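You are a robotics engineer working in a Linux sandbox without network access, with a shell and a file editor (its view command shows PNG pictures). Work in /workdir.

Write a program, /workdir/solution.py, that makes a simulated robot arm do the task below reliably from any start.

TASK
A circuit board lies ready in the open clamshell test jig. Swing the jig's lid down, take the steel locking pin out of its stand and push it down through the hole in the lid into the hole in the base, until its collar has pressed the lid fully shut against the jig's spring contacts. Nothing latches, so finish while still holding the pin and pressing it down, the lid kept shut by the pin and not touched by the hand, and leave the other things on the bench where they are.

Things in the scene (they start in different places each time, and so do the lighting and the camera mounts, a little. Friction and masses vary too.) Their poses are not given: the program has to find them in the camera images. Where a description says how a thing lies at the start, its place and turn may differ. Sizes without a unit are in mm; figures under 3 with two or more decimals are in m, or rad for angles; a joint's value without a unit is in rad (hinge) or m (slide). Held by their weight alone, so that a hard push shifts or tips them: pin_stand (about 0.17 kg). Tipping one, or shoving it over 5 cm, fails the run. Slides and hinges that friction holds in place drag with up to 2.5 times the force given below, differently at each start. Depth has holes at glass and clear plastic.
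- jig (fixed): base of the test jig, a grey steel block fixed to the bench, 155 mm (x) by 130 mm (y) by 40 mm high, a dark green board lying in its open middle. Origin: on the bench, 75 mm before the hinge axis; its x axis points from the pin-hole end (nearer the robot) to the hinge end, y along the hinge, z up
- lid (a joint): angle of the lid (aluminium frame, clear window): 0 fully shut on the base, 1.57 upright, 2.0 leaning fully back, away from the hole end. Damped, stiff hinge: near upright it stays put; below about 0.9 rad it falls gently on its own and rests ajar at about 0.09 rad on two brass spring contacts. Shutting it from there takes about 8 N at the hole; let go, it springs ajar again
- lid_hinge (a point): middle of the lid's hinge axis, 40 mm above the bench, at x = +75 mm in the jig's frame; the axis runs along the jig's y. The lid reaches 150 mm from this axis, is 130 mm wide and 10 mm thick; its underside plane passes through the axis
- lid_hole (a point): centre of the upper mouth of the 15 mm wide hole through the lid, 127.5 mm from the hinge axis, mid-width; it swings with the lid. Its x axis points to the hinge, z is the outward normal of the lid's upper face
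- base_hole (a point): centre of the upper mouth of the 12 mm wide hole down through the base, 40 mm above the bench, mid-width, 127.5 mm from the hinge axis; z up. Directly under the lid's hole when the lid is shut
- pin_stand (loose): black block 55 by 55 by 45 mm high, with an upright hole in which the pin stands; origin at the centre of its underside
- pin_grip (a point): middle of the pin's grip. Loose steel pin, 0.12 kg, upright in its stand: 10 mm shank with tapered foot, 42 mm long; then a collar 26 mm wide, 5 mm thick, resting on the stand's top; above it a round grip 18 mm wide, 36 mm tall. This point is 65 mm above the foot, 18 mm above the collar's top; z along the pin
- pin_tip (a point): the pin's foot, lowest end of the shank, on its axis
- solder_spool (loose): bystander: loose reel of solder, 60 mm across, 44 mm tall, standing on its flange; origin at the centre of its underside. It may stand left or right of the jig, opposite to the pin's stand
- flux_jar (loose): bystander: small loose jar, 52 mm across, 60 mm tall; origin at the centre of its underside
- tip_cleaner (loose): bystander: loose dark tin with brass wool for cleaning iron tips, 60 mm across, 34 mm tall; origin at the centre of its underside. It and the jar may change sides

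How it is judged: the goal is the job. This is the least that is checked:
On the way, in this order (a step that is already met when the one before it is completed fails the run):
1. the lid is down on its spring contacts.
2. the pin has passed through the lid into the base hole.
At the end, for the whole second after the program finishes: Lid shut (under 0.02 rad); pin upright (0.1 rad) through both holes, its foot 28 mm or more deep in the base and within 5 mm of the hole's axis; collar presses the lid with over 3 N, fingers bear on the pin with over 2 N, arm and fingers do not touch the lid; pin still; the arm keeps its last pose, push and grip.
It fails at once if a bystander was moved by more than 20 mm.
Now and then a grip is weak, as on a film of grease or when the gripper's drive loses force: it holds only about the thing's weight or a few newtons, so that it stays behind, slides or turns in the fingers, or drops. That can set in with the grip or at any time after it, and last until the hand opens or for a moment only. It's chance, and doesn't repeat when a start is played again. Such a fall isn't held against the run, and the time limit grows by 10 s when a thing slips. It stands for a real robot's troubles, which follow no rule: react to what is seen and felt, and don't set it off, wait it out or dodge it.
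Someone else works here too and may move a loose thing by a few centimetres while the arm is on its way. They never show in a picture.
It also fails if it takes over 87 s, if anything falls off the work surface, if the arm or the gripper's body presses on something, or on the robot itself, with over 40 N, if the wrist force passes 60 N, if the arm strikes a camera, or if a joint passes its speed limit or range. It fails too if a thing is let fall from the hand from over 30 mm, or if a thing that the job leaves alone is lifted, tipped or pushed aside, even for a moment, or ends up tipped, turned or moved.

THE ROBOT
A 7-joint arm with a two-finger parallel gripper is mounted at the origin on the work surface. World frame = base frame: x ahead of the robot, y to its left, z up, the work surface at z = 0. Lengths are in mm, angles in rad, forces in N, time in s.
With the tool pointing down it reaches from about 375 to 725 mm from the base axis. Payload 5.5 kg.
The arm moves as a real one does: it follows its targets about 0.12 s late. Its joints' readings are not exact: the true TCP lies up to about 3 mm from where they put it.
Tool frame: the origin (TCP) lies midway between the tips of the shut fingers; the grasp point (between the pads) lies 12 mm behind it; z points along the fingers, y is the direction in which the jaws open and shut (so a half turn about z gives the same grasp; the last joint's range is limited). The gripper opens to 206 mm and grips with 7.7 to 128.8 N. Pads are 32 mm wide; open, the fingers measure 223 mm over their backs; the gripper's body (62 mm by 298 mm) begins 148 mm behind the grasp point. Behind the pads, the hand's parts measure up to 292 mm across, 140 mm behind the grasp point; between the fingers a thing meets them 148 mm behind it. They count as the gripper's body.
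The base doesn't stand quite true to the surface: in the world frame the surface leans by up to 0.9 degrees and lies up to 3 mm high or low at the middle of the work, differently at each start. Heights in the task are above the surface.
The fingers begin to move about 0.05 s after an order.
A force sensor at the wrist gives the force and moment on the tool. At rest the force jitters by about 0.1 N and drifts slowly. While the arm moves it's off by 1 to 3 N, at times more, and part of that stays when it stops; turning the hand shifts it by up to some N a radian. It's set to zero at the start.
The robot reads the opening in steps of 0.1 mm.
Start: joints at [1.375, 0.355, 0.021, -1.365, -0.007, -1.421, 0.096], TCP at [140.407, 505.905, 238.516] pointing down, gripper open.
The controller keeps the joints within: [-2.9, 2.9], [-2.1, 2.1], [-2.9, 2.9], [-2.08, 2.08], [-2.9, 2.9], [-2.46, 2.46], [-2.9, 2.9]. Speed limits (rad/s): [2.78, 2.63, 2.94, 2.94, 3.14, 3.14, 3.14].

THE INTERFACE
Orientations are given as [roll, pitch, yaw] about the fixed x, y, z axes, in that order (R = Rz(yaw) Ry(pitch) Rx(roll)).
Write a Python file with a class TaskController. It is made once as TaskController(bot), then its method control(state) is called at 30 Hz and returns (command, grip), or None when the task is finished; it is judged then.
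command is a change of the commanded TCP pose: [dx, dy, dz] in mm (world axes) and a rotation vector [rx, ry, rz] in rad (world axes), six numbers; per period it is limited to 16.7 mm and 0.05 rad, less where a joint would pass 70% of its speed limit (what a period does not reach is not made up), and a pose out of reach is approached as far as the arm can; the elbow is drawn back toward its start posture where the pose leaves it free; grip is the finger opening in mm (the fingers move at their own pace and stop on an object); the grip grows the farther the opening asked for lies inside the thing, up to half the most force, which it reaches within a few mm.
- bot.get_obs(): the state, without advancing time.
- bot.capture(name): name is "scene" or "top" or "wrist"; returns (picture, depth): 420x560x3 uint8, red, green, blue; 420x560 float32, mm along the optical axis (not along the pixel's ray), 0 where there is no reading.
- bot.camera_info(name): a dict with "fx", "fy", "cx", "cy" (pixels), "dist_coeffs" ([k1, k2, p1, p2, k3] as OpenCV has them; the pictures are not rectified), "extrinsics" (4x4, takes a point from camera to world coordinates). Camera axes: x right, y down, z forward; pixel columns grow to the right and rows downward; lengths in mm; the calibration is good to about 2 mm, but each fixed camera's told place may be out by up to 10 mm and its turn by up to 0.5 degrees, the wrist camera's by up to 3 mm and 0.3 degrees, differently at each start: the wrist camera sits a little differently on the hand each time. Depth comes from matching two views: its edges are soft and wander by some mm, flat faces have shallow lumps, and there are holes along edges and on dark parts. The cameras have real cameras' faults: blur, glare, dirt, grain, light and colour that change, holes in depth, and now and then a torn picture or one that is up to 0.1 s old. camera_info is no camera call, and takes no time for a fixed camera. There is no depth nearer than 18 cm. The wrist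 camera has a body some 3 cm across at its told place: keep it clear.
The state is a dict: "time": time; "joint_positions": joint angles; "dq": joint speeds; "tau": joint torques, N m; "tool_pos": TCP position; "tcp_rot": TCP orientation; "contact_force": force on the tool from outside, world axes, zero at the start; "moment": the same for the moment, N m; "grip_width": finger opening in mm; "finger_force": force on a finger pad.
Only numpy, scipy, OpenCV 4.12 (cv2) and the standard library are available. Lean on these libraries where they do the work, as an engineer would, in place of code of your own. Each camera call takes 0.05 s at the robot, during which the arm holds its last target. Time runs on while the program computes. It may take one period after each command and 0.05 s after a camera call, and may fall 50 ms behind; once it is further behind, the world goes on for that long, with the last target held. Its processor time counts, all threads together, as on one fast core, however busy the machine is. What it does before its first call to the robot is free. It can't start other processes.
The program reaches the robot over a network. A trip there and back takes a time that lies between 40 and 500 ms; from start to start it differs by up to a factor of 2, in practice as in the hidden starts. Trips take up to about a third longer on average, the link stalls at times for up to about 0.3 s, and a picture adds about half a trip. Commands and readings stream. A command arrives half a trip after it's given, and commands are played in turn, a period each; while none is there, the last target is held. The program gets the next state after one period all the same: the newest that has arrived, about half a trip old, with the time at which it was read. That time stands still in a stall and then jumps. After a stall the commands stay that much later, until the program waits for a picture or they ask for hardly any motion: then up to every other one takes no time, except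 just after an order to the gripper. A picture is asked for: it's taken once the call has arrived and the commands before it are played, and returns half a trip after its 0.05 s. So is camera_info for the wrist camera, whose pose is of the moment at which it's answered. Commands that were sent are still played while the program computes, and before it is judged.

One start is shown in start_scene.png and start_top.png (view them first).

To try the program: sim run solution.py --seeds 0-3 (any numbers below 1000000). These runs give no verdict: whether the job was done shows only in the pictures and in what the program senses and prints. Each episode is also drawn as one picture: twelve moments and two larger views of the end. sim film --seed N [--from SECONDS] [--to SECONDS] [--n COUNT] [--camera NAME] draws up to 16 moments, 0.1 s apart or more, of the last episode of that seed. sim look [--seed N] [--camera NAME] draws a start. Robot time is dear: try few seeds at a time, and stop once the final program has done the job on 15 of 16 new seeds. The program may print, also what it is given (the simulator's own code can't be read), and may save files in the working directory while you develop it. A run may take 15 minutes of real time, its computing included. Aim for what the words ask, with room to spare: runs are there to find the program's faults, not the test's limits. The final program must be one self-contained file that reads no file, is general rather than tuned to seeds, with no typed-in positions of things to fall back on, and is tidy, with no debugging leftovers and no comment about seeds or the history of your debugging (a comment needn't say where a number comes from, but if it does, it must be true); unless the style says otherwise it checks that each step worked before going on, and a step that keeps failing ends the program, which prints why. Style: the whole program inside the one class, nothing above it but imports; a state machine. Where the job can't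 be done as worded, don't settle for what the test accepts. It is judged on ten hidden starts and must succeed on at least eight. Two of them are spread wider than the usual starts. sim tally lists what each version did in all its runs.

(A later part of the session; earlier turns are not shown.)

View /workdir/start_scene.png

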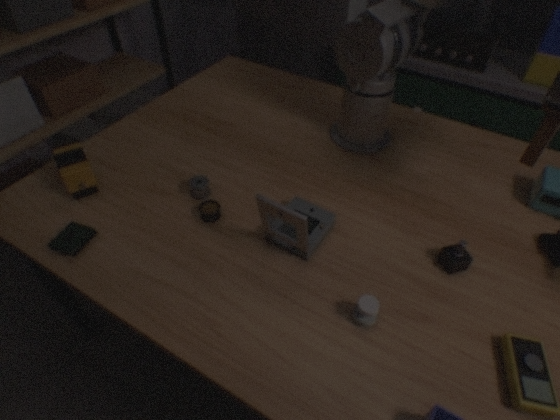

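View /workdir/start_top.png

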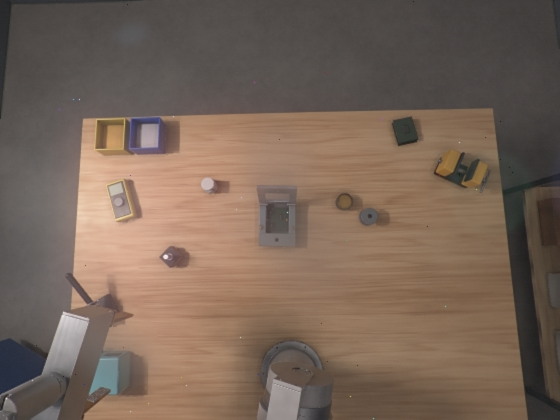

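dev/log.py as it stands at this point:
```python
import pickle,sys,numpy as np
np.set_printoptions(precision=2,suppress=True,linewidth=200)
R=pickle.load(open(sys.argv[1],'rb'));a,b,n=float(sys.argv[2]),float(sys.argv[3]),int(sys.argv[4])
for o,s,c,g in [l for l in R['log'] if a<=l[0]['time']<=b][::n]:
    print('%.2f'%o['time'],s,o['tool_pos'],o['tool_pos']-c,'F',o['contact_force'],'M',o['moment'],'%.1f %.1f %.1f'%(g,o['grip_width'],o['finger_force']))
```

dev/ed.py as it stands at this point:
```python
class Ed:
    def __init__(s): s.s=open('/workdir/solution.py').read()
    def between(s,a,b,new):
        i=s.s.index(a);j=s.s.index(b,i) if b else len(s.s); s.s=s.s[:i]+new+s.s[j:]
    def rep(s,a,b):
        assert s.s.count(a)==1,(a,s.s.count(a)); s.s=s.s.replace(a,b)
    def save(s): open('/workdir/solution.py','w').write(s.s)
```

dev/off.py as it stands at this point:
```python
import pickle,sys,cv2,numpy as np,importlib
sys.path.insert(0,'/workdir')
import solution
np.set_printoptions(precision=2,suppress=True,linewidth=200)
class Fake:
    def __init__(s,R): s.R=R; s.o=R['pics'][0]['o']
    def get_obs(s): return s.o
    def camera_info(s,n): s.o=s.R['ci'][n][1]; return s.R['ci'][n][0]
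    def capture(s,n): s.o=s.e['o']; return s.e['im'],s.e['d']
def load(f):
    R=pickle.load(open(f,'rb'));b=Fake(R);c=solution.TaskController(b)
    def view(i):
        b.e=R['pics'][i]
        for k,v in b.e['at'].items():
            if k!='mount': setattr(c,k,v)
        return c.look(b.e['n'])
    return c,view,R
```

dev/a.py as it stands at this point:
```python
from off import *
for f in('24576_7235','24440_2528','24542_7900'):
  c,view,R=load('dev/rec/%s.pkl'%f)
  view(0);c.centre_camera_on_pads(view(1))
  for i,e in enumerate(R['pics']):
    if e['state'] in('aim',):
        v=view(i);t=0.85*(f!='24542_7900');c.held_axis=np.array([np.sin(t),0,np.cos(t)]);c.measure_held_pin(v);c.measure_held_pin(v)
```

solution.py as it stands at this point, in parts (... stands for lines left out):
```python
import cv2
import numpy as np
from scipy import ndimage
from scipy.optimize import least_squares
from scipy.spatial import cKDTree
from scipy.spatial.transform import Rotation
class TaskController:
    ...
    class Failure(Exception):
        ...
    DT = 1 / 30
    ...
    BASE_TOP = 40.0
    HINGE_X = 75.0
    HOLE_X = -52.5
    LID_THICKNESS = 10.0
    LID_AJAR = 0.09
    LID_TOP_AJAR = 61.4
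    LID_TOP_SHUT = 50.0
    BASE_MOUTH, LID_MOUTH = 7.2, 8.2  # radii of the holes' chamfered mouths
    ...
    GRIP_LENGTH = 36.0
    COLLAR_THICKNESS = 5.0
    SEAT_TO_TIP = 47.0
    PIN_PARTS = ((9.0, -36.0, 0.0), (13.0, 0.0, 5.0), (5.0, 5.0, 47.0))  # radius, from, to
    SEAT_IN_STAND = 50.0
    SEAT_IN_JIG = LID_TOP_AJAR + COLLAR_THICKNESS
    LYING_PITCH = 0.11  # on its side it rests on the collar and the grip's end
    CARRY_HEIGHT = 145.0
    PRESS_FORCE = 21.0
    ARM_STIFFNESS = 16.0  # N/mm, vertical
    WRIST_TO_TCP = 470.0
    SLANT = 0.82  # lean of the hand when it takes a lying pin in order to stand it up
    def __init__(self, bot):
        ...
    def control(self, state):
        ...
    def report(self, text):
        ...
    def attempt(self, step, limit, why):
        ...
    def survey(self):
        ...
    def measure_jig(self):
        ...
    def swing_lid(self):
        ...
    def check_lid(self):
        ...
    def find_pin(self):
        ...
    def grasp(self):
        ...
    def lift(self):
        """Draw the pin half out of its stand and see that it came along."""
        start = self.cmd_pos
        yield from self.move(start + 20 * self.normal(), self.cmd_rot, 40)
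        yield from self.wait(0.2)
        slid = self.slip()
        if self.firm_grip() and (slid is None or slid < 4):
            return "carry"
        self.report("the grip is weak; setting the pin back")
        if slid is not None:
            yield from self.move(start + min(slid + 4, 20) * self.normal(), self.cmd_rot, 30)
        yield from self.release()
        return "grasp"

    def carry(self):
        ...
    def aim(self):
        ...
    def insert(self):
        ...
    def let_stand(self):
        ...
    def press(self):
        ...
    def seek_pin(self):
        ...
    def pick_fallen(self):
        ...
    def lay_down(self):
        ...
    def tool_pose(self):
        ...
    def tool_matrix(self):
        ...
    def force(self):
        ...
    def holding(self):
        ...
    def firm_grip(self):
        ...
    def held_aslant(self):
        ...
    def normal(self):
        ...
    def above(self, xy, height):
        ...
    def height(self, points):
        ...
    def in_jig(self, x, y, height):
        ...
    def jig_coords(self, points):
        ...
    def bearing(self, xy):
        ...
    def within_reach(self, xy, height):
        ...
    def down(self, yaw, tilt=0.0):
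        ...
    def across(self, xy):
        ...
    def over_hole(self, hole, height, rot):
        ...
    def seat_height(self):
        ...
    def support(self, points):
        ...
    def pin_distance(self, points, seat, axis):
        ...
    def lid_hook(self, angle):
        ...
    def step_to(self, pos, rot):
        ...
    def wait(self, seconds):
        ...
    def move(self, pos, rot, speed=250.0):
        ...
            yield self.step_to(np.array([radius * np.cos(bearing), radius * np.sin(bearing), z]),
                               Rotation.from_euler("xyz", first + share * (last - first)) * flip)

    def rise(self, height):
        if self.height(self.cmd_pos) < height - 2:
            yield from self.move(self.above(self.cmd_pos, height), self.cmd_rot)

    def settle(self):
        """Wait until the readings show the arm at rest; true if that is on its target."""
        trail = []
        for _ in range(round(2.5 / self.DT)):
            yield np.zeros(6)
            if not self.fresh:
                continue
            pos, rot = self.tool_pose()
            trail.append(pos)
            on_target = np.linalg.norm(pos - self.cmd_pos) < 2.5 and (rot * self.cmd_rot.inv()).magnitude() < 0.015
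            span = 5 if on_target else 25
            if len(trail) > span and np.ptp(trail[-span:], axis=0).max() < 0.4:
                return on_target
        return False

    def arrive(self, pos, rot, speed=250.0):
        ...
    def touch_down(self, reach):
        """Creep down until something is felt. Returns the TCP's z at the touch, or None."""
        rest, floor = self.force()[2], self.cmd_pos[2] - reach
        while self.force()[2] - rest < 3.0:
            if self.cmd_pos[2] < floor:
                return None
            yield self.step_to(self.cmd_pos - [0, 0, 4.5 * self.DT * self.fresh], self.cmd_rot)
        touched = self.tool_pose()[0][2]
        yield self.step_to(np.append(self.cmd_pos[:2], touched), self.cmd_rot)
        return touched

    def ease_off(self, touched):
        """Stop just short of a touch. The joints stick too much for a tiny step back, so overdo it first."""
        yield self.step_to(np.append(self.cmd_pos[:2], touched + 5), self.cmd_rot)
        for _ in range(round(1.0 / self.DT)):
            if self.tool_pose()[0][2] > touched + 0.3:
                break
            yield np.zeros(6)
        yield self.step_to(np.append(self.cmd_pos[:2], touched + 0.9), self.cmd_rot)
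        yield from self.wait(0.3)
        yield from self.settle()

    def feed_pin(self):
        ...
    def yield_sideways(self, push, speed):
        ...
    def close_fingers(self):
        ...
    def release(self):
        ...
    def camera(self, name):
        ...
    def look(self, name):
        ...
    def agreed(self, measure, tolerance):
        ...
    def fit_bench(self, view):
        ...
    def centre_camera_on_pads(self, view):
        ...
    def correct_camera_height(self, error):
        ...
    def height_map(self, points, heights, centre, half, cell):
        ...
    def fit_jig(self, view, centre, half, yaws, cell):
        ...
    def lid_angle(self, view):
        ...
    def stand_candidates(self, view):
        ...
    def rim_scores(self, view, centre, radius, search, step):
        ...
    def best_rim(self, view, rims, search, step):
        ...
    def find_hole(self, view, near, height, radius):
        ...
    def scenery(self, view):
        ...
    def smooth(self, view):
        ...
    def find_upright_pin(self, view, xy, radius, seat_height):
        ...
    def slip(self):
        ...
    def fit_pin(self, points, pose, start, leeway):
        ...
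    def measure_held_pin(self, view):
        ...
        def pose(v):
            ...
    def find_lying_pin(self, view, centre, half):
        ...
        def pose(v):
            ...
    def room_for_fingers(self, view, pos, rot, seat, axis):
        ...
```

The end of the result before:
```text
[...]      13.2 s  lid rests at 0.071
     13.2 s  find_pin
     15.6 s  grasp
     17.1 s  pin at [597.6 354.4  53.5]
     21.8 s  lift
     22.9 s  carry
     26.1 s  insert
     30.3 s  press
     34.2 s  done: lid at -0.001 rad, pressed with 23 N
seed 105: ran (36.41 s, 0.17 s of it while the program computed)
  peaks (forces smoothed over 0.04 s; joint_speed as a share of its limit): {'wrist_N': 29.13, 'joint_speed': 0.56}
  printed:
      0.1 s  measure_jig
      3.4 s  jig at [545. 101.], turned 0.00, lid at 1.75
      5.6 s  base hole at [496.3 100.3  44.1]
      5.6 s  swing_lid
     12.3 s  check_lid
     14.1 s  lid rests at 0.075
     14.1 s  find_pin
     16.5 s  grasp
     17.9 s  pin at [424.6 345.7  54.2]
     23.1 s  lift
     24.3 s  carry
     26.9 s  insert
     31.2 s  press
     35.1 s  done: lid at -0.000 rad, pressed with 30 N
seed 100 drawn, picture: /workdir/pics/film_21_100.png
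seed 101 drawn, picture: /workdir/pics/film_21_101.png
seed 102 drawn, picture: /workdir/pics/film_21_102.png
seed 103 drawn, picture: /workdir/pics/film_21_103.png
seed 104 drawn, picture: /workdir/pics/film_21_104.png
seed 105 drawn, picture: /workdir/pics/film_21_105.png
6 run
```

```bash
cd /workdir; cat solution.py dev/wrap.py > dev/run.py; sim run dev/run.py --seeds 103 | tee dev/out.txt | head -3; f=$(grep -o '/workdir/dev/rec/.*pkl' dev/out.txt); python3 dev/log.py $f 22.6 25.2 2;  python3 dev/log.py $f 34.8 37 3
```

```text
seed 103: ran (39.28 s, 0.23 s of it while the program computed)
  peaks (forces smoothed over 0.04 s; joint_speed as a share of its limit): {'wrist_N': 24.16, 'joint_speed': 0.38}
  printed:
22.61 grasp [ 359.61 -252.44   52.15] [-0.17  1.32 -0.13] F [-2.17 -0.77  0.  ] M [-0.01  0.11 -0.06] 21.0 21.0 0.0
22.67 grasp [ 359.6  -252.24   51.91] [-0.18  1.52 -0.07] F [-2.43 -0.62 -0.1 ] M [-0.    0.12 -0.06] 21.0 21.0 0.0
22.74 grasp [ 359.53 -252.4    51.64] [-0.25  1.35 -0.04] F [-1.96 -0.46 -0.38] M [-0.    0.09 -0.07] 21.0 21.0 0.0
22.81 grasp [ 359.45 -252.68   51.49] [-0.33  1.07  0.11] F [-2.02 -0.71 -0.38] M [-0.02  0.11 -0.06] 21.0 21.0 0.0
22.88 grasp [ 359.54 -252.86   51.48] [-0.24  0.89  0.41] F [-1.98 -0.76 -0.02] M [-0.02  0.12 -0.06] 21.0 21.0 0.0
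22.94 grasp [ 359.68 -253.01   51.51] [-0.1   0.74  0.74] F [-2.15 -1.01 -0.07] M [-0.03  0.12 -0.06] 21.0 21.0 0.0
23.00 grasp [ 359.8  -253.13   51.49] [0.02 0.63 1.02] F [-2.12 -0.83  0.06] M [ 0.01  0.11 -0.07] 21.0 21.0 0.0
23.07 grasp [ 359.9  -253.23   51.36] [0.11 0.52 1.18] F [-2.08 -0.72 -0.33] M [-0.01  0.1  -0.06] 21.0 21.0 0.0
23.14 grasp [ 359.92 -253.27   51.14] [0.14 0.48 1.26] F [-1.89 -0.83 -0.45] M [ 0.    0.1  -0.07] 21.0 21.0 0.0
23.21 grasp [ 359.94 -253.31   50.89] [0.16 0.45 1.31] F [-1.78 -0.67 -0.5 ] M [ 0.    0.11 -0.05] 21.0 21.0 0.0
23.27 grasp [ 359.96 -253.33   50.64] [0.18 0.43 1.37] F [-1.99 -0.73 -0.48] M [ 0.01  0.09 -0.04] 21.0 21.0 0.0
23.34 grasp [ 359.99 -253.35   50.41] [0.21 0.4  1.43] F [-1.98 -0.84 -0.39] M [-0.    0.09 -0.05] 21.0 21.0 0.0
23.41 grasp [ 360.02 -253.37   50.17] [0.24 0.38 1.49] F [-1.9  -1.11 -0.21] M [-0.    0.1  -0.06] 21.0 21.0 0.0
23.48 grasp [ 360.06 -253.4    49.94] [0.28 0.35 1.56] F [-1.9  -0.87 -0.53] M [-0.    0.1  -0.06] 21.0 21.0 0.0
23.54 grasp [ 360.11 -253.42   49.71] [0.33 0.33 1.63] F [-1.41 -0.94 -0.65] M [-0.    0.09 -0.04] 21.0 21.0 0.0
23.60 grasp [ 360.14 -253.44   49.51] [0.36 0.31 1.73] F [-1.82 -0.61 -0.49] M [ 0.    0.1  -0.05] 21.0 21.0 0.0
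23.68 grasp [ 360.19 -253.47   49.26] [0.41 0.28 1.78] F [-1.77 -0.76 -0.44] M [ 0.    0.1  -0.06] 21.0 21.0 0.0
23.74 grasp [ 360.25 -253.49   49.04] [0.47 0.27 1.86] F [-1.83 -0.64 -0.41] M [ 0.    0.1  -0.05] 21.0 21.0 0.0
23.81 grasp [ 360.29 -253.51   48.82] [0.51 0.25 1.94] F [-1.99 -0.63 -0.4 ] M [ 0.    0.1  -0.06] 21.0 21.0 0.0
23.88 grasp [ 360.35 -253.53   48.6 ] [0.57 0.23 2.02] F [-2.14 -0.82 -0.4 ] M [ 0.01  0.11 -0.06] 21.0 21.0 0.0
23.93 grasp [ 360.39 -253.55   48.41] [0.61 0.21 2.14] F [-2.05 -0.51 -0.22] M [ 0.    0.11 -0.07] 21.0 21.0 0.0
24.01 grasp [ 360.45 -253.57   48.17] [0.67 0.19 2.2 ] F [-2.27 -0.6  -0.34] M [ 0.01  0.11 -0.05] 21.0 21.0 0.0
24.07 grasp [ 360.5  -253.59   47.96] [0.72 0.16 2.29] F [-1.95 -0.8  -0.13] M [ 0.01  0.11 -0.07] 21.0 21.0 0.0
24.13 grasp [ 360.56 -253.61   47.78] [0.77 0.15 2.4 ] F [-1.81 -0.7  -0.47] M [ 0.    0.12 -0.07] 21.0 21.0 0.0
24.21 grasp [ 360.62 -253.63   47.55] [0.84 0.12 2.47] F [-2.13 -0.54 -0.42] M [ 0.01  0.12 -0.07] 21.0 21.0 0.0
24.27 grasp [ 360.63 -253.64   47.25] [0.85 0.11 2.47] F [-2.27 -0.79 -0.35] M [ 0.    0.12 -0.08] 21.0 21.0 0.0
24.34 grasp [ 360.49 -253.59   46.72] [0.71 0.16 2.24] F [-2.27 -0.89 -0.25] M [ 0.01  0.12 -0.07] 21.0 21.0 0.0
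24.40 grasp [ 360.34 -253.54   46.19] [0.56 0.21 2.01] F [-1.98 -0.96  0.86] M [-0.04  0.02 -0.07] 21.0 21.0 0.7
24.48 grasp [ 360.33 -253.62   45.67] [ 0.55  0.13 -5.2 ] F [-2.    0.03  9.7 ] M [ 0.22  0.09 -0.05] 21.0 21.0 4.9
24.54 grasp [ 360.36 -253.65   45.45] [ 0.58  0.1  -5.41] F [-2.63  1.58 15.99] M [ 0.6   0.31 -0.06] 21.0 21.0 6.9
24.61 grasp [ 360.34 -253.74   45.42] [ 0.55  0.01 -5.44] F [-2.02  2.61 15.74] M [ 0.92  0.16 -0.04] 21.0 21.0 6.8
24.68 grasp [ 359.31 -253.78   45.94] [-0.47 -0.02 -4.92] F [-0.77 -1.16  2.68] M [-0.1  -0.12 -0.05] 21.0 21.0 1.5
24.74 grasp [ 357.72 -253.13   46.67] [-2.06  0.62 -0.09] F [-2.39 -0.36 -0.04] M [ 0.    0.13 -0.05] 21.0 21.0 0.0
24.81 grasp [ 357.11 -252.59   47.34] [-2.67  1.17  0.58] F [-2.66 -0.45 -0.39] M [ 0.02  0.15 -0.06] 21.0 21.0 0.0
24.87 grasp [ 357.47 -252.44   47.53] [-2.31  1.32  0.77] F [-2.56 -0.32 -0.71] M [ 0.04  0.16 -0.04] 21.0 21.0 0.0
24.94 grasp [ 357.82 -252.2    47.39] [-1.96  1.56  0.63] F [-2.01 -0.44  0.07] M [ 0.03  0.11 -0.06] 21.0 21.0 0.0
25.00 grasp [ 358.52 -252.46   47.3 ] [-1.26  1.29  0.54] F [-2.24 -0.71 -0.05] M [-0.01  0.11 -0.07] 21.0 21.0 0.0
25.07 grasp [ 359.21 -252.88   47.24] [-0.57  0.87  0.48] F [-1.94 -0.87  0.  ] M [-0.02  0.09 -0.05] 21.0 21.0 0.0
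25.14 grasp [ 359.55 -253.1    47.21] [-0.23  0.65  0.45] F [-1.97 -0.75  0.06] M [-0.02  0.11 -0.06] 21.0 21.0 0.0
34.80 press [493.6  -89.15  56.99] [-0.01  0.33  1.86] F [-1.59 -1.74  4.51] M [-0.26  0.34 -0.04] 0.0 16.9 64.4
34.90 press [493.61 -89.11  56.28] [-0.    0.39  1.68] F [-1.82 -1.57  4.82] M [-0.23  0.4  -0.04] 0.0 16.9 64.4
35.00 press [493.62 -89.08  55.59] [0.01 0.41 1.17] F [-2.05 -1.22  5.11] M [-0.18  0.46 -0.02] 0.0 16.9 64.4
35.09 press [493.58 -89.1   55.04] [-0.03  0.41  0.75] F [-1.91 -1.32  4.92] M [-0.17  0.4  -0.03] 0.0 16.9 64.4
35.19 press [493.57 -89.09  54.78] [-0.04  0.41  0.68] F [-1.88 -1.31  5.24] M [-0.18  0.46 -0.03] 0.0 16.9 64.4
35.30 press [493.56 -89.1   54.67] [-0.05  0.41  0.75] F [-2.14 -1.36  5.37] M [-0.19  0.49 -0.04] 0.0 16.9 64.4
35.40 press [493.56 -89.1   54.53] [-0.04  0.42  0.79] F [-1.79 -1.28  5.44] M [-0.15  0.5  -0.05] 0.0 16.9 64.4
35.50 press [493.59 -89.1   54.36] [0.   0.42 0.8 ] F [-2.25 -1.38  5.32] M [-0.16  0.52 -0.04] 0.0 16.9 64.4
35.60 press [493.62 -89.09  54.18] [0.04 0.43 0.81] F [-2.19 -1.16  5.71] M [-0.13  0.54 -0.05] 0.0 16.9 64.4
35.68 press [493.65 -89.09  54.05] [0.09 0.45 0.86] F [-2.41 -1.14  5.69] M [-0.13  0.53 -0.05] 0.0 16.9 64.4
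35.80 press [493.7  -89.09  53.87] [0.15 0.44 0.85] F [-2.36 -1.1   5.81] M [-0.11  0.5  -0.05] 0.0 16.9 64.4
35.89 press [493.75 -89.1   53.73] [0.22 0.44 0.89] F [-2.37 -1.23  5.96] M [-0.1   0.49 -0.04] 0.0 16.9 64.4
36.00 press [493.8  -89.11  53.57] [0.28 0.44 0.9 ] F [-2.12 -0.98  6.13] M [-0.08  0.5  -0.04] 0.0 16.9 64.4
36.10 press [493.85 -89.11  53.42] [0.34 0.44 0.93] F [-2.35 -1.15  6.35] M [-0.08  0.48 -0.05] 0.0 16.9 64.4
36.20 press [493.9  -89.12  53.28] [0.41 0.44 0.96] F [-2.53 -1.01  6.52] M [-0.08  0.51 -0.06] 0.0 16.9 64.4
36.30 press [493.87 -89.12  53.07] [0.38 0.43 0.9 ] F [-2.05 -0.78  8.48] M [-0.04  0.32 -0.04] 0.0 16.9 64.4
36.40 press [493.86 -89.12  53.  ] [0.37 0.43 0.93] F [-2.47 -0.19 12.63] M [ 0.13  0.47 -0.04] 0.0 16.9 64.4
36.50 press [493.87 -89.13  52.96] [0.38 0.43 0.96] F [-2.98 -0.01 15.12] M [ 0.2   0.6  -0.05] 0.0 16.9 64.4
36.60 press [493.87 -89.13  52.92] [0.37 0.43 0.97] F [-3.11  0.47 17.33] M [ 0.27  0.65 -0.06] 0.0 16.9 64.4
36.70 press [493.87 -89.13  52.9 ] [0.37 0.43 0.97] F [-3.33  0.45 18.95] M [ 0.33  0.68 -0.04] 0.0 16.9 64.4
36.79 press [493.86 -89.13  52.88] [0.37 0.42 0.96] F [-3.14  0.65 20.07] M [ 0.38  0.64 -0.04] 0.0 16.9 64.4
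36.88 press [493.85 -89.13  52.86] [0.36 0.43 0.94] F [-2.98  0.71 20.48] M [ 0.39  0.6  -0.05] 0.0 16.9 64.4
37.00 press [493.85 -89.12  52.85] [0.36 0.43 0.93] F [-2.7   0.63 21.16] M [ 0.39  0.52 -0.04] 0.0 16.9 64.4
```

```bash
cd /workdir; python3 - <<'E'
import sys,re;sys.path.insert(0,'dev')
from ed import Ed
e=Ed()
e.rep('while self.force()[2] - rest < 3.0:','while self.force()[2] - rest < 2.0:')
e.rep('4.5 * self.DT * self.fresh','2.5 * self.DT * self.fresh')
e.save()
E
cat >> dev/wrap.py <<'E'
class TaskController(TaskController):
    def control(s,st):
        r=super().control(st)
        if r is None:
            P={}
            for o,n,c,g in s._log: P[n]=max(P.get(n,(0,0)),(round(float(np.linalg.norm(o['contact_force'])),1),o['time']))
            print('PEAKS',P)
        return r
E
cat solution.py dev/wrap.py > dev/run.py; sim run dev/run.py --seeds 101-102 | grep -E 'seed|peaks|PEAKS|done|REC'
```

```text
seed 101: ran (39.63 s, 0.25 s of it while the program computed)
  peaks (forces smoothed over 0.04 s; joint_speed as a share of its limit): {'wrist_N': 23.15, 'joint_speed': 0.4}
    REC /workdir/dev/rec/24937_2509.pkl
     38.3 s  done: lid at -0.002 rad, pressed with 25 N
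    PEAKS {'measure_jig': (5.4, 4.1333), 'swing_lid': (4.1, 5.7583), 'check_lid': (3.2, 12.9), 'find_pin': (3.5, 16.7167), 'grasp': (6.2, 25.175), 'lift': (17.6, 25.5), 'carry': (6.0, 28.2417), 'insert': (3.0, 30.9917), 'press': (22.4, 37.85), None: (22.5, 37.8833)}
seed 102: ran (39.11 s, 0.25 s of it while the program computed)
  peaks (forces smoothed over 0.04 s; joint_speed as a share of its limit): {'wrist_N': 28.71, 'joint_speed': 0.4}
    REC /workdir/dev/rec/24937_3156.pkl
     37.7 s  done: lid at 0.000 rad, pressed with 25 N
    PEAKS {'measure_jig': (3.8, 4.4083), 'swing_lid': (4.1, 11.175), 'check_lid': (7.1, 13.275), 'find_pin': (1.6, 16.8), 'grasp': (10.9, 24.95), 'lift': (29.9, 25.4083), 'carry': (3.4, 27.2833), 'insert': (2.3, 30.3667), 'press': (22.3, 37.275), None: (22.6, 37.3083)}
seed 101 drawn, picture: /workdir/pics/film_24_101.png
seed 102 drawn, picture: /workdir/pics/film_24_102.png
```

```bash
cd /workdir; python3 dev/log.py dev/rec/24937_3156.pkl 23.8 25.9 2
```

```text
23.82 grasp [ 460.1  -296.8    50.15] [-0.56  0.71  3.82] F [0.35 0.3  0.33] M [0.02 0.03 0.  ] 21.0 21.0 0.0
23.88 grasp [ 460.4  -296.96   50.44] [-0.27  0.55  4.12] F [0.13 0.31 0.06] M [0.04 0.07 0.  ] 21.0 21.0 0.0
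23.95 grasp [ 460.67 -296.99   50.44] [0.   0.52 4.12] F [ 0.81 -0.03  0.07] M [-0.   -0.01  0.  ] 21.0 21.0 0.0
24.02 grasp [ 460.88 -297.01   50.38] [0.22 0.5  4.06] F [ 0.35  0.16 -0.31] M [ 0.04  0.06 -0.01] 21.0 21.0 0.0
24.08 grasp [ 461.79 -297.54   50.31] [ 1.13 -0.03  3.98] F [ 0.51 -0.05 -0.07] M [ 0.   -0.    0.01] 21.0 21.0 0.0
24.14 grasp [ 462.29 -297.84   49.99] [ 1.62 -0.33  3.67] F [ 0.48  0.06 -0.09] M [-0.01  0.01  0.  ] 21.0 21.0 0.0
24.22 grasp [ 462.46 -297.95   49.36] [ 1.8  -0.44  3.03] F [ 0.28  0.22 -0.01] M [ 0.01  0.01 -0.  ] 21.0 21.0 0.0
24.28 grasp [ 462.37 -297.91   48.71] [ 1.71 -0.4   2.38] F [0.51 0.12 0.07] M [ 0.    0.01 -0.  ] 21.0 21.0 0.0
24.35 grasp [ 461.93 -297.68   48.02] [ 1.26 -0.17  1.7 ] F [ 0.44  0.24 -0.06] M [ 0.01  0.02 -0.  ] 21.0 21.0 0.0
24.42 grasp [ 461.38 -297.41   47.47] [0.72 0.1  1.14] F [ 0.61  0.33 -0.09] M [ 0.02  0.01 -0.01] 21.0 21.0 0.0
24.48 grasp [ 461.01 -297.22   47.11] [0.34 0.29 0.79] F [0.43 0.03 0.1 ] M [0.01 0.02 0.01] 21.0 21.0 0.0
24.54 grasp [ 460.86 -297.16   46.95] [0.2  0.35 0.62] F [0.54 0.15 0.32] M [ 0.01  0.02 -0.01] 21.0 21.0 0.0
24.61 grasp [ 460.83 -297.15   46.82] [0.16 0.36 0.5 ] F [0.47 0.07 0.33] M [-0.    0.02 -0.01] 0.0 21.0 0.0
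24.68 grasp [ 460.83 -297.15   46.72] [0.17 0.36 0.4 ] F [ 0.54 -0.07  0.37] M [-0.01  0.01  0.01] 0.0 21.0 0.0
24.75 grasp [ 460.8  -297.13   46.62] [0.13 0.38 0.29] F [ 0.7  -0.11  0.27] M [0.01 0.01 0.  ] 0.0 21.0 0.0
24.82 grasp [ 460.74 -297.1    46.51] [0.07 0.41 0.19] F [ 0.77 -0.03  0.37] M [0.01 0.01 0.01] 0.0 21.0 0.0
24.88 grasp [ 460.68 -297.09   46.42] [0.01 0.42 0.09] F [0.72 0.49 5.55] M [ 0.21 -0.03  0.01] 0.0 16.9 64.4
24.95 grasp [ 460.7  -297.12   46.4 ] [0.04 0.39 0.08] F [-1.14  1.75 10.72] M [0.61 0.46 0.01] 0.0 16.9 64.4
25.02 lift [ 460.74 -297.18   46.38] [ 0.07  0.33 -0.28] F [-0.96  2.18 13.36] M [0.72 0.49 0.01] 0.0 16.9 64.4
25.08 lift [ 460.78 -297.23   46.37] [ 0.11  0.29 -1.29] F [-1.46  2.62 16.26] M [ 0.85  0.59 -0.  ] 0.0 16.9 64.4
25.15 lift [ 460.83 -297.28   46.36] [ 0.15  0.24 -2.9 ] F [-1.95  3.07 18.96] M [0.97 0.71 0.01] 0.0 16.9 64.4
25.22 lift [ 460.86 -297.34   46.34] [ 0.17  0.2  -4.99] F [-2.19  3.66 21.81] M [ 1.11  0.79 -0.  ] 0.0 16.9 64.4
25.28 lift [ 460.9  -297.39   46.33] [ 0.2   0.16 -7.41] F [-2.48  4.21 24.54] M [ 1.26  0.89 -0.  ] 0.0 16.9 64.4
25.34 lift [ 460.93 -297.44   46.31] [  0.23   0.13 -10.01] F [-2.75  4.53 26.83] M [1.38 0.96 0.  ] 0.0 16.9 64.4
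25.41 lift [ 460.97 -297.5    46.3 ] [  0.25   0.08 -12.61] F [-2.95  4.94 29.33] M [1.52 1.03 0.01] 0.0 16.9 64.4
25.48 lift [ 461.01 -297.54   46.46] [  0.28   0.06 -14.87] F [ 0.78 -0.23 -1.05] M [-0.08 -0.09  0.  ] 0.0 16.9 64.4
25.54 lift [ 460.09 -296.87   47.05] [ -0.65   0.74 -16.35] F [ 1.05 -0.36 -1.95] M [-0.03 -0.07 -0.  ] 0.0 16.9 64.4
25.62 lift [ 458.01 -295.62   49.1 ] [ -2.74   1.99 -15.88] F [ 0.06  1.23 -2.44] M [0.01 0.01 0.01] 0.0 16.9 64.4
25.68 lift [ 457.86 -295.57   52.58] [ -2.89   2.05 -13.4 ] F [ 0.29  0.84 -2.24] M [0.05 0.06 0.  ] 0.0 16.9 64.4
25.75 lift [ 459.13 -296.35   56.83] [-1.62  1.28 -9.49] F [ 0.57  0.47 -1.59] M [-0.    0.02  0.  ] 0.0 16.9 64.4
25.82 lift [ 460.55 -297.14   60.8 ] [-0.21  0.48 -5.52] F [ 0.31  0.24 -1.01] M [0.03 0.07 0.  ] 0.0 16.9 64.4
25.88 lift [ 461.32 -297.55   63.8 ] [ 0.57  0.08 -2.52] F [ 0.42  0.09 -0.98] M [0.04 0.09 0.  ] 0.0 16.9 64.4
```

```bash
cd /workdir; python3 - <<'E'
import sys,re;sys.path.insert(0,'dev')
from ed import Ed
e=Ed()
e.rep('''    def settle(self):
        """Wait until the readings show the arm at rest; true if that is on its target."""''','''    def settle(self, creep=0.4):
        """Wait until the readings show the arm at rest, to within creep; true if that is on its target."""''')
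e.rep('.max() < 0.4:','.max() < creep:')
e.rep('''touched + 0.9), self.cmd_rot)
        yield from self.wait(0.3)
        yield from self.settle()''','''touched + 1.0), self.cmd_rot)
        yield from self.wait(0.5)
        # An arm that still creeps would drive the pin down once the fingers have closed on it.
        yield from self.settle(0.06)''')
e.rep('''        start = self.cmd_pos
        yield from self.move(start + 20''','''        start = self.cmd_pos
        yield self.step_to(start + 3 * self.normal(), self.cmd_rot)
        yield from self.move(start + 20''')
e.save()
E
cat solution.py dev/wrap.py > dev/run.py; sim run dev/run.py --seeds 102-103 | grep -E 'seed|peaks|PEAKS|done|REC|lift|pin at'
```

```text
seed 102: ran (40.33 s, 0.27 s of it while the program computed)
  peaks (forces smoothed over 0.04 s; joint_speed as a share of its limit): {'wrist_N': 23.81, 'joint_speed': 0.4}
    REC /workdir/dev/rec/24984_3156.pkl
     19.8 s  pin at [ 460.7 -297.5   43.6]
     26.4 s  lift
     38.9 s  done: lid at -0.000 rad, pressed with 25 N
    PEAKS {'measure_jig': (3.8, 4.4083), 'swing_lid': (4.1, 11.175), 'check_lid': (7.1, 13.275), 'find_pin': (1.6, 16.8), 'grasp': (8.9, 23.55), 'lift': (1.9, 26.5833), 'carry': (4.2, 27.875), 'insert': (2.0, 31.5417), 'press': (23.0, 38.45), None: (23.1, 38.4833)}
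seed 103: ran (42.61 s, 0.25 s of it while the program computed)
  peaks (forces smoothed over 0.04 s; joint_speed as a share of its limit): {'wrist_N': 23.15, 'joint_speed': 0.38}
    REC /workdir/dev/rec/24984_8893.pkl
     21.0 s  pin at [ 359.8 -253.8   47.5]
     28.9 s  lift
     41.2 s  done: lid at -0.002 rad, pressed with 24 N
    PEAKS {'measure_jig': (7.0, 1.1917), 'swing_lid': (3.5, 6.9583), 'check_lid': (3.4, 14.025), 'find_pin': (2.7, 17.925), 'grasp': (7.3, 26.0), 'lift': (3.4, 29.3417), 'carry': (5.6, 30.9667), 'insert': (2.6, 36.5667), 'press': (22.4, 40.7167), None: (22.5, 40.7833)}
seed 102 drawn, picture: /workdir/pics/film_26_102.png
seed 103 drawn, picture: /workdir/pics/film_26_103.png
```

```bash
cd /workdir; sim run solution.py --seeds 200-207 > dev/f1.txt; grep -vE ' s  (measure_jig|swing_lid|check_lid|find_pin|carry|insert|press|lift|base hole.*)$|printed|drawn' dev/f1.txt | sed 's/(forces smoothed.*limit)//'
```

```text
seed 200: ran (40.16 s, 0.2 s of it while the program computed)
  peaks : {'wrist_N': 21.27, 'joint_speed': 0.41}
      3.3 s  jig at [607.  79.], turned -0.18, lid at 1.78
     13.3 s  lid rests at 0.080
     16.6 s  grasp
     18.3 s  pin at [ 462.2 -248.4   50.2]
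     38.8 s  done: lid at 0.001 rad, pressed with 22 N
seed 201: ran (42.48 s, 0.22 s of it while the program computed)
  peaks : {'wrist_N': 23.15, 'joint_speed': 0.39}
      3.6 s  jig at [583.  -1.], turned 0.05, lid at 1.82
     14.6 s  lid rests at 0.083
     18.4 s  grasp
     20.0 s  pin at [ 551.5 -395.7   44.7]
     41.2 s  done: lid at -0.003 rad, pressed with 24 N
seed 202: ran (40.08 s, 0.23 s of it while the program computed)
  peaks : {'wrist_N': 24.4, 'joint_speed': 0.38}
      4.0 s  jig at [ 539. -103.], turned 0.10, lid at 1.73
     14.7 s  lid rests at 0.085
     18.3 s  grasp
     19.8 s  pin at [ 636.  -279.1   45.8]
     38.8 s  done: lid at 0.000 rad, pressed with 25 N
seed 203: ran (39.79 s, 0.2 s of it while the program computed)
  peaks : {'wrist_N': 22.4, 'joint_speed': 0.4}
      4.0 s  jig at [595. -51.], turned -0.16, lid at 1.71
     14.6 s  lid rests at 0.078
     18.3 s  grasp
     19.9 s  pin at [ 619.7 -298.5   52.3]
     38.5 s  done: lid at -0.000 rad, pressed with 23 N
seed 204: ran (40.81 s, 0.19 s of it while the program computed)
  peaks : {'wrist_N': 22.69, 'joint_speed': 0.42}
      3.4 s  jig at [515. 161.], turned -0.16, lid at 1.64
     13.9 s  lid rests at 0.069
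     17.2 s  grasp
     18.9 s  pin at [ 460.2 -171.9   51.5]
     39.5 s  done: lid at -0.002 rad, pressed with 24 N
seed 205: ran (42.49 s, 0.19 s of it while the program computed)
  peaks : {'wrist_N': 20.64, 'joint_speed': 0.4}
      4.3 s  jig at [607. -55.], turned -0.18, lid at 1.74
     14.4 s  lid rests at 0.071
     17.9 s  grasp
     19.4 s  pin at [ 412.8 -300.7   50.8]
     41.2 s  done: lid at -0.000 rad, pressed with 21 N
seed 206: ran (39.02 s, 0.21 s of it while the program computed)
  peaks : {'wrist_N': 28.29, 'joint_speed': 0.42}
      3.8 s  jig at [ 517. -113.], turned -0.10, lid at 1.87
     14.6 s  lid rests at 0.082
     17.3 s  grasp
     18.9 s  pin at [451.1 344.6  46.4]
     37.7 s  done: lid at -0.000 rad, pressed with 29 N
seed 207: ran (41.72 s, 0.23 s of it while the program computed)
  peaks : {'wrist_N': 22.56, 'joint_speed': 0.4}
      3.4 s  jig at [595.  51.], turned 0.04, lid at 1.86
     14.4 s  lid rests at 0.077
     18.2 s  grasp
     19.6 s  pin at [ 424.4 -255.8   57.1]
     40.4 s  done: lid at -0.003 rad, pressed with 23 N
8 run
```

```bash
cd /workdir; sim run solution.py --seeds 208-215 > dev/f2.txt; grep -vE ' s  (measure_jig|swing_lid|check_lid|find_pin|carry|insert|press|lift|base hole.*)$|printed|drawn' dev/f2.txt | sed 's/(forces smoothed.*limit)//'; python3 - <<'E'
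import cv2,glob,numpy as np
T=[]
for s in range(200,216):
    im=cv2.imread(glob.glob('pics/film_*_%d.png'%s)[0])
    a=im[0:225,0:300];b=im[450:675,900:1200];w=cv2.resize(im[675+40:675+340,110:410],(225,225))
    t=np.hstack([a,b,w]);cv2.putText(t,str(s),(5,215),0,0.7,(0,255,255),2);T.append(t)
cv2.imwrite('dev/v.png',np.vstack([np.hstack(T[i:i+2]) for i in range(0,16,2)]))
E
```

View /workdir/dev/v.png

```text
seed 208: ran (40.84 s, 0.2 s of it while the program computed)
  peaks : {'wrist_N': 23.53, 'joint_speed': 0.41}
      3.2 s  jig at [513.  55.], turned 0.04, lid at 1.90
     13.9 s  lid rests at 0.080
     17.7 s  grasp
     19.0 s  pin at [ 488.1 -164.1   53.4]
     39.5 s  done: lid at -0.003 rad, pressed with 25 N
seed 209: ran (39.83 s, 0.16 s of it while the program computed)
  peaks : {'wrist_N': 23.11, 'joint_speed': 0.43}
      3.5 s  jig at [509.  43.], turned -0.30, lid at 1.68
     14.3 s  lid rests at 0.071
     17.7 s  grasp
     19.3 s  pin at [ 525.3 -152.4   55. ]
     38.5 s  done: lid at -0.001 rad, pressed with 24 N
seed 210: ran (41.83 s, 0.16 s of it while the program computed)
  peaks : {'wrist_N': 25.6, 'joint_speed': 0.4}
      4.0 s  jig at [495. -71.], turned 0.07, lid at 1.65
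     14.0 s  lid rests at 0.079
     17.7 s  grasp
     19.8 s  pin at [ 411.6 -335.6   54.5]
     40.5 s  done: lid at -0.004 rad, pressed with 27 N
seed 211: ran (40.57 s, 0.17 s of it while the program computed)
  peaks : {'wrist_N': 23.1, 'joint_speed': 0.54}
      3.6 s  jig at [595.  95.], turned 0.08, lid at 1.72
     14.5 s  lid rests at 0.072
     16.9 s  grasp
     19.9 s  pin at [599.6 397.8  54. ]
     39.2 s  done: lid at -0.003 rad, pressed with 24 N
seed 212: ran (40.6 s, 0.17 s of it while the program computed)
  peaks : {'wrist_N': 25.74, 'joint_speed': 0.53}
      3.9 s  jig at [ 543. -103.], turned 0.17, lid at 1.69
     14.2 s  lid rests at 0.076
     17.7 s  grasp
     18.9 s  pin at [390.  282.8  52.7]
     39.3 s  done: lid at -0.002 rad, pressed with 27 N
seed 213: ran (40.23 s, 0.18 s of it while the program computed)
  peaks : {'wrist_N': 24.87, 'joint_speed': 0.4}
      3.8 s  jig at [567.  41.], turned -0.06, lid at 1.74
     14.5 s  lid rests at 0.077
     17.4 s  grasp
     19.1 s  pin at [ 398.  -138.4   51.5]
     38.9 s  done: lid at -0.001 rad, pressed with 24 N
seed 214: ran (41.67 s, 0.17 s of it while the program computed)
  peaks : {'wrist_N': 19.96, 'joint_speed': 0.44}
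      3.7 s  jig at [ 501. -115.], turned 0.25, lid at 1.77
     14.2 s  lid rests at 0.082
     18.1 s  grasp
     21.1 s  pin at [594.9 400.8  55.6]
     40.3 s  done: lid at 0.000 rad, pressed with 20 N
seed 215: ran (39.38 s, 0.18 s of it while the program computed)
  peaks : {'wrist_N': 26.38, 'joint_speed': 0.49}
      3.5 s  jig at [537. -13.], turned 0.22, lid at 1.80
     14.4 s  lid rests at 0.080
     16.7 s  grasp
     18.4 s  pin at [387.2 372.6  51. ]
     38.1 s  done: lid at -0.001 rad, pressed with 27 N
8 run
```

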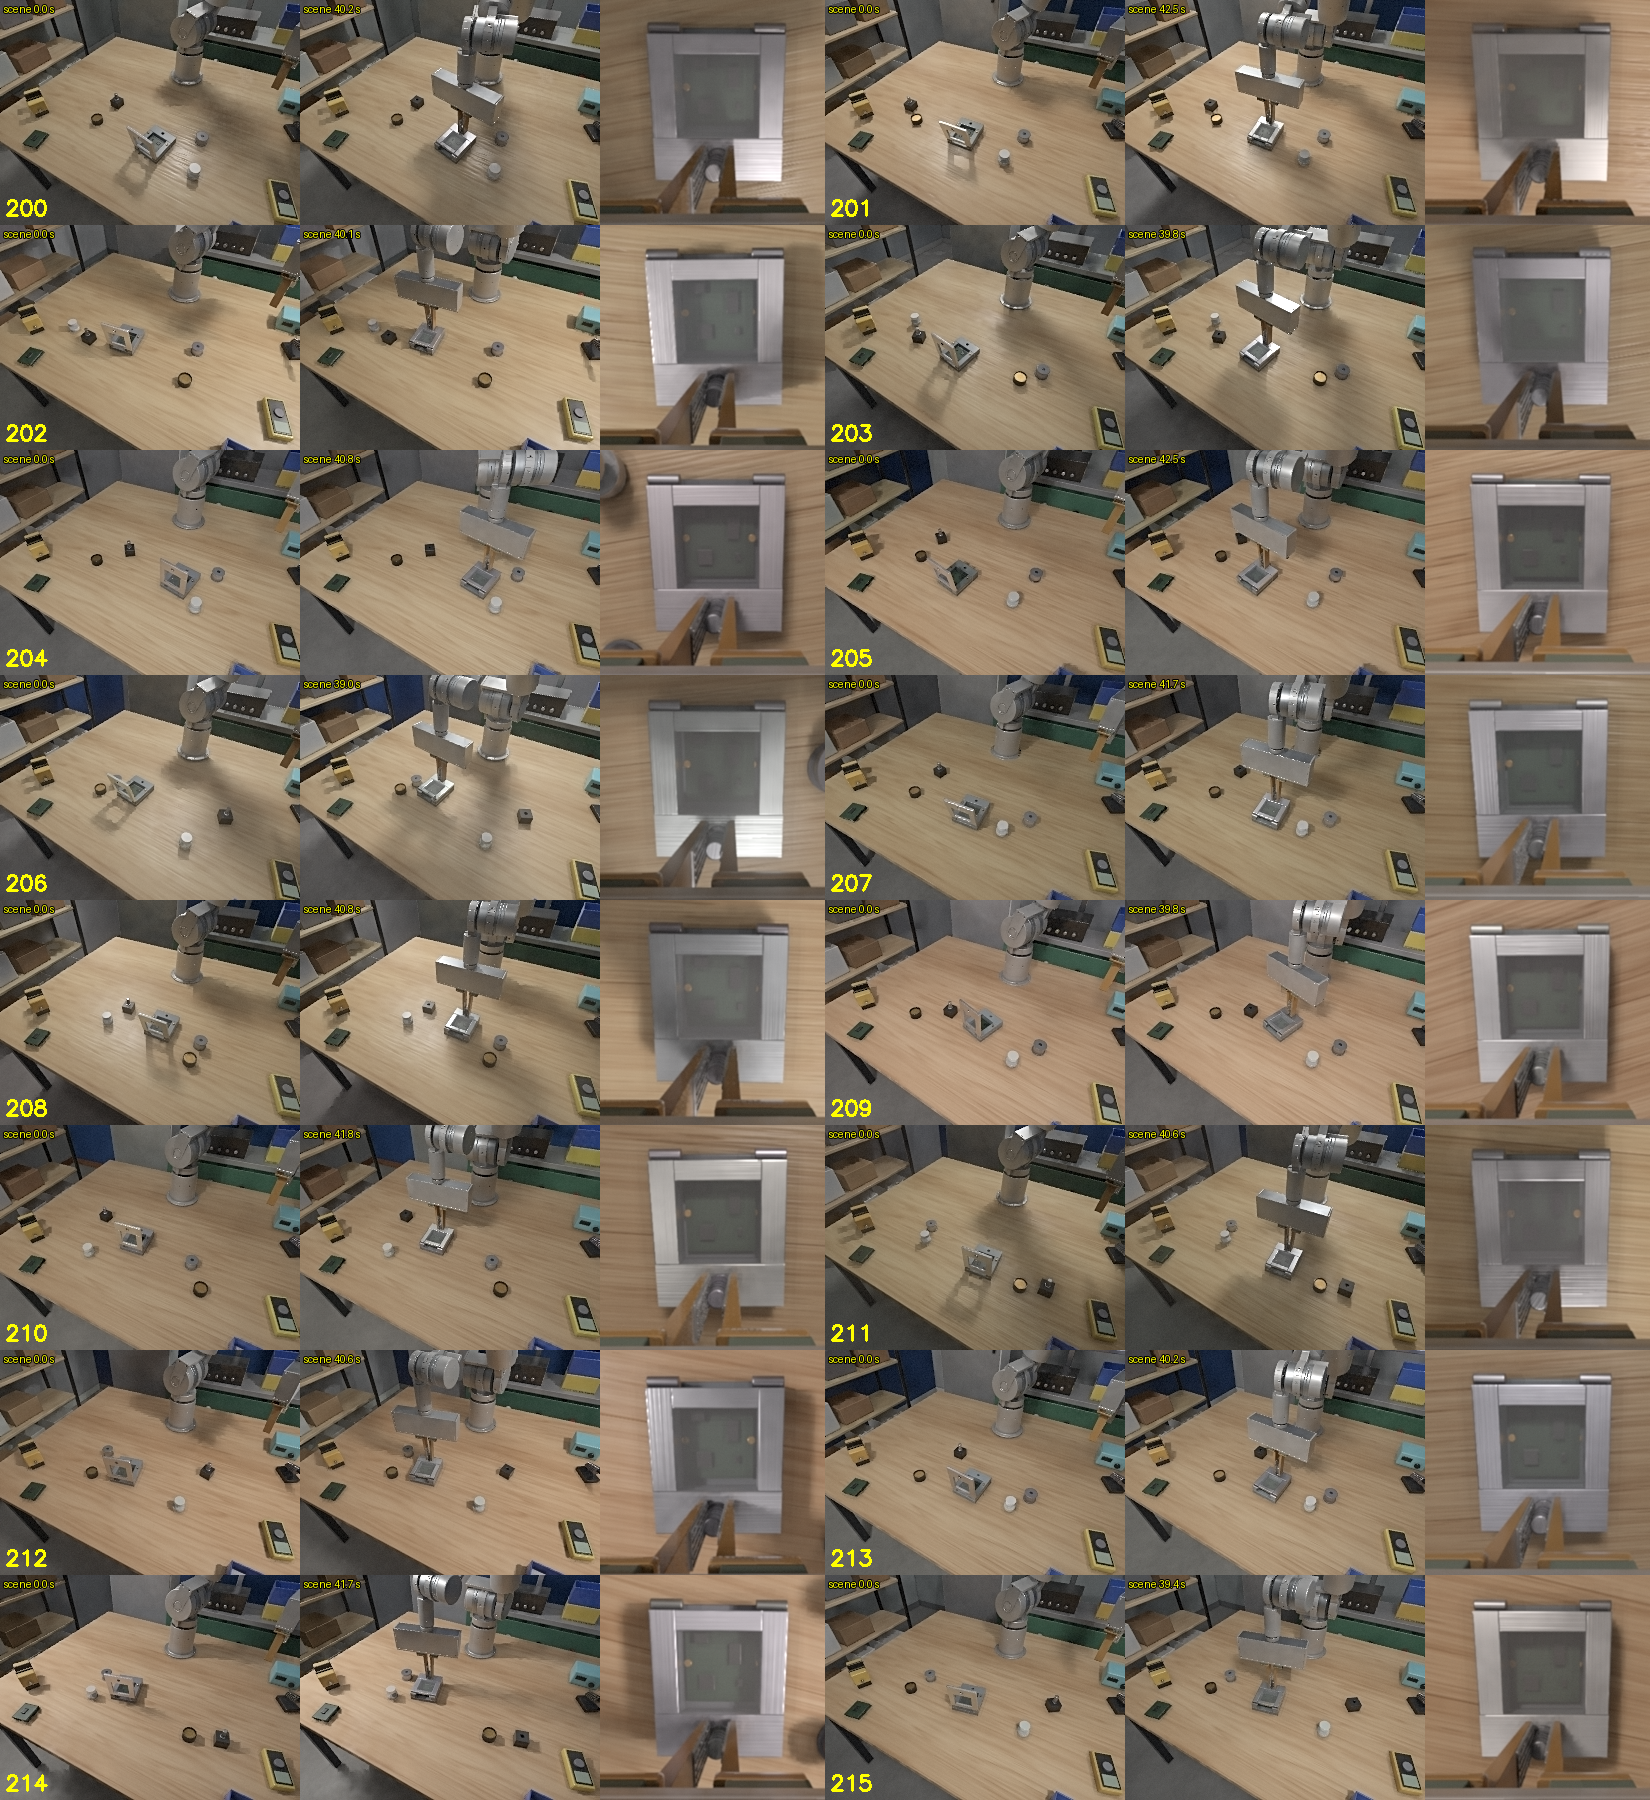

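```bash
cd /workdir; grep -niE 'dbg|seed|open\(|pickle' solution.py; awk 'length>120' solution.py; wc -l solution.py; grep -cE 'weak|slid|seek|sticks|giving' dev/f1.txt dev/f2.txt; sim tally
```

```text
900 solution.py
dev/f1.txt:0
dev/f2.txt:0
versions 1-4: 7 runs
version 5, dev/run.py: 1 runs, on seeds 6; peak wrist force 30 N, highest fall 62 mm, largest shift of a thing to be left alone 4 mm
version 6, dev/run.py: 2 runs, on seeds 7-8; peak wrist force 33 N, highest fall 72 mm, largest shift of a thing to be left alone 1 mm
version 7, dev/run8.py: 1 runs, on seeds 8; peak wrist force 23 N, highest fall 0 mm, largest shift of a thing to be left alone 3 mm
version 8, dev/run9.py: 1 runs, on seeds 9; peak wrist force 31 N, highest fall 47 mm, largest shift of a thing to be left alone 1 mm
version 9, dev/run10.py: 1 runs, on seeds 10; peak wrist force 41 N, highest fall 0 mm, largest shift of a thing to be left alone 5 mm
version 10, dev/run11.py: 1 runs, on seeds 11; peak wrist force 19 N, highest fall 53 mm, largest shift of a thing to be left alone 4 mm
version 11, dev/run12.py: 1 runs, on seeds 12; peak wrist force 35 N, highest fall 38 mm, largest shift of a thing to be left alone 2 mm
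version 12, solution.py: 6 runs, on seeds 100-105; peak wrist force 41 N, highest fall 0 mm, largest shift of a thing to be left alone 4 mm
version 13, dev/run.py: 1 runs, on seeds 103; peak wrist force 24 N, highest fall 0 mm, largest shift of a thing to be left alone 4 mm
version 14, dev/run.py: 2 runs, on seeds 101-102; peak wrist force 29 N, highest fall 0 mm, largest shift of a thing to be left alone 2 mm
version 15, dev/run.py: 2 runs, on seeds 102-103; peak wrist force 24 N, highest fall 0 mm, largest shift of a thing to be left alone 2 mm
version 16, solution.py as it stands: 16 runs, on seeds 200-215; peak wrist force 28 N, highest fall 0 mm, largest shift of a thing to be left alone 4 mm
```

```bash
cd /workdir; cat > dev/a.py <<'E'
from off import *
for f,pin in(('24719_9618',(514.8,198.1)),('24440_2528',(484.2,-294.6)),('24576_7235',(381.1,-314.1))):
  c,view,R=load('dev/rec/%s.pkl'%f)
  view(0);c.centre_camera_on_pads(view(1));print(f)
  for i,e in enumerate(R['pics']):
    if e['state'] in('find_pin','seek_pin','pick_fallen'):
        v=view(i);m=c.scenery(v)&c.smooth(v)&(abs(v['height']-45)<3)&(np.linalg.norm(v['points'][...,:2]-pin,axis=2)<48)
        if m.sum()>300:
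            r=cv2.minAreaRect(v['points'][m][:,:2].astype(np.float32));print('  ',e['state'],np.round(r[0],1),np.round(r[1]),round(r[2]))
for f in('24984_3156','24984_8893'):
  R=pickle.load(open('dev/rec/%s.pkl'%f,'rb'));L=np.array([o['tool_pos'] for o,s,c,g in R['log'] if s in('lift','carry')]);L=L[L[:,2]<L[0,2]+42];L=L[:np.argmax(L[:,2])]
  print('sideways wander with the shank in the stand',np.linalg.norm(L[:,:2]-L[0,:2],axis=1).max())
E
python3 dev/a.py
```

```text
24719_9618
   find_pin [515.4 197.9] [53. 51.] 1
   find_pin [515.7 198.2] [52. 51.] 2
   seek_pin [511.6 195. ] [53. 53.] 3
   pick_fallen [527.5 192.3] [61. 31.] 72
   pick_fallen [527.9 193.3] [60. 31.] 74
   pick_fallen [526.9 192.2] [59. 33.] 75
24440_2528
   find_pin [ 483.9 -295.5] [53. 53.] 6
   find_pin [ 484.  -295.6] [53. 53.] 8
   seek_pin [ 484.3 -294.7] [52. 56.] 7
   pick_fallen [ 484.5 -293.7] [53. 56.] 4
   pick_fallen [ 484.6 -293.2] [52. 55.] 5
   pick_fallen [ 484.2 -292.9] [53. 56.] 4
   pick_fallen [ 482.6 -293.6] [55. 54.] 5
   pick_fallen [ 482.6 -294. ] [55. 53.] 7
   pick_fallen [ 482.5 -293.3] [54. 54.] 6
24576_7235
   find_pin [ 381.6 -315.2] [52. 53.] 58
   find_pin [ 381.1 -315. ] [52. 53.] 60
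   seek_pin [ 374.2 -307.5] [56. 35.] 50
sideways wander with the shank in the stand 3.155101543412516
sideways wander with the shank in the stand 3.6679293435121574
```

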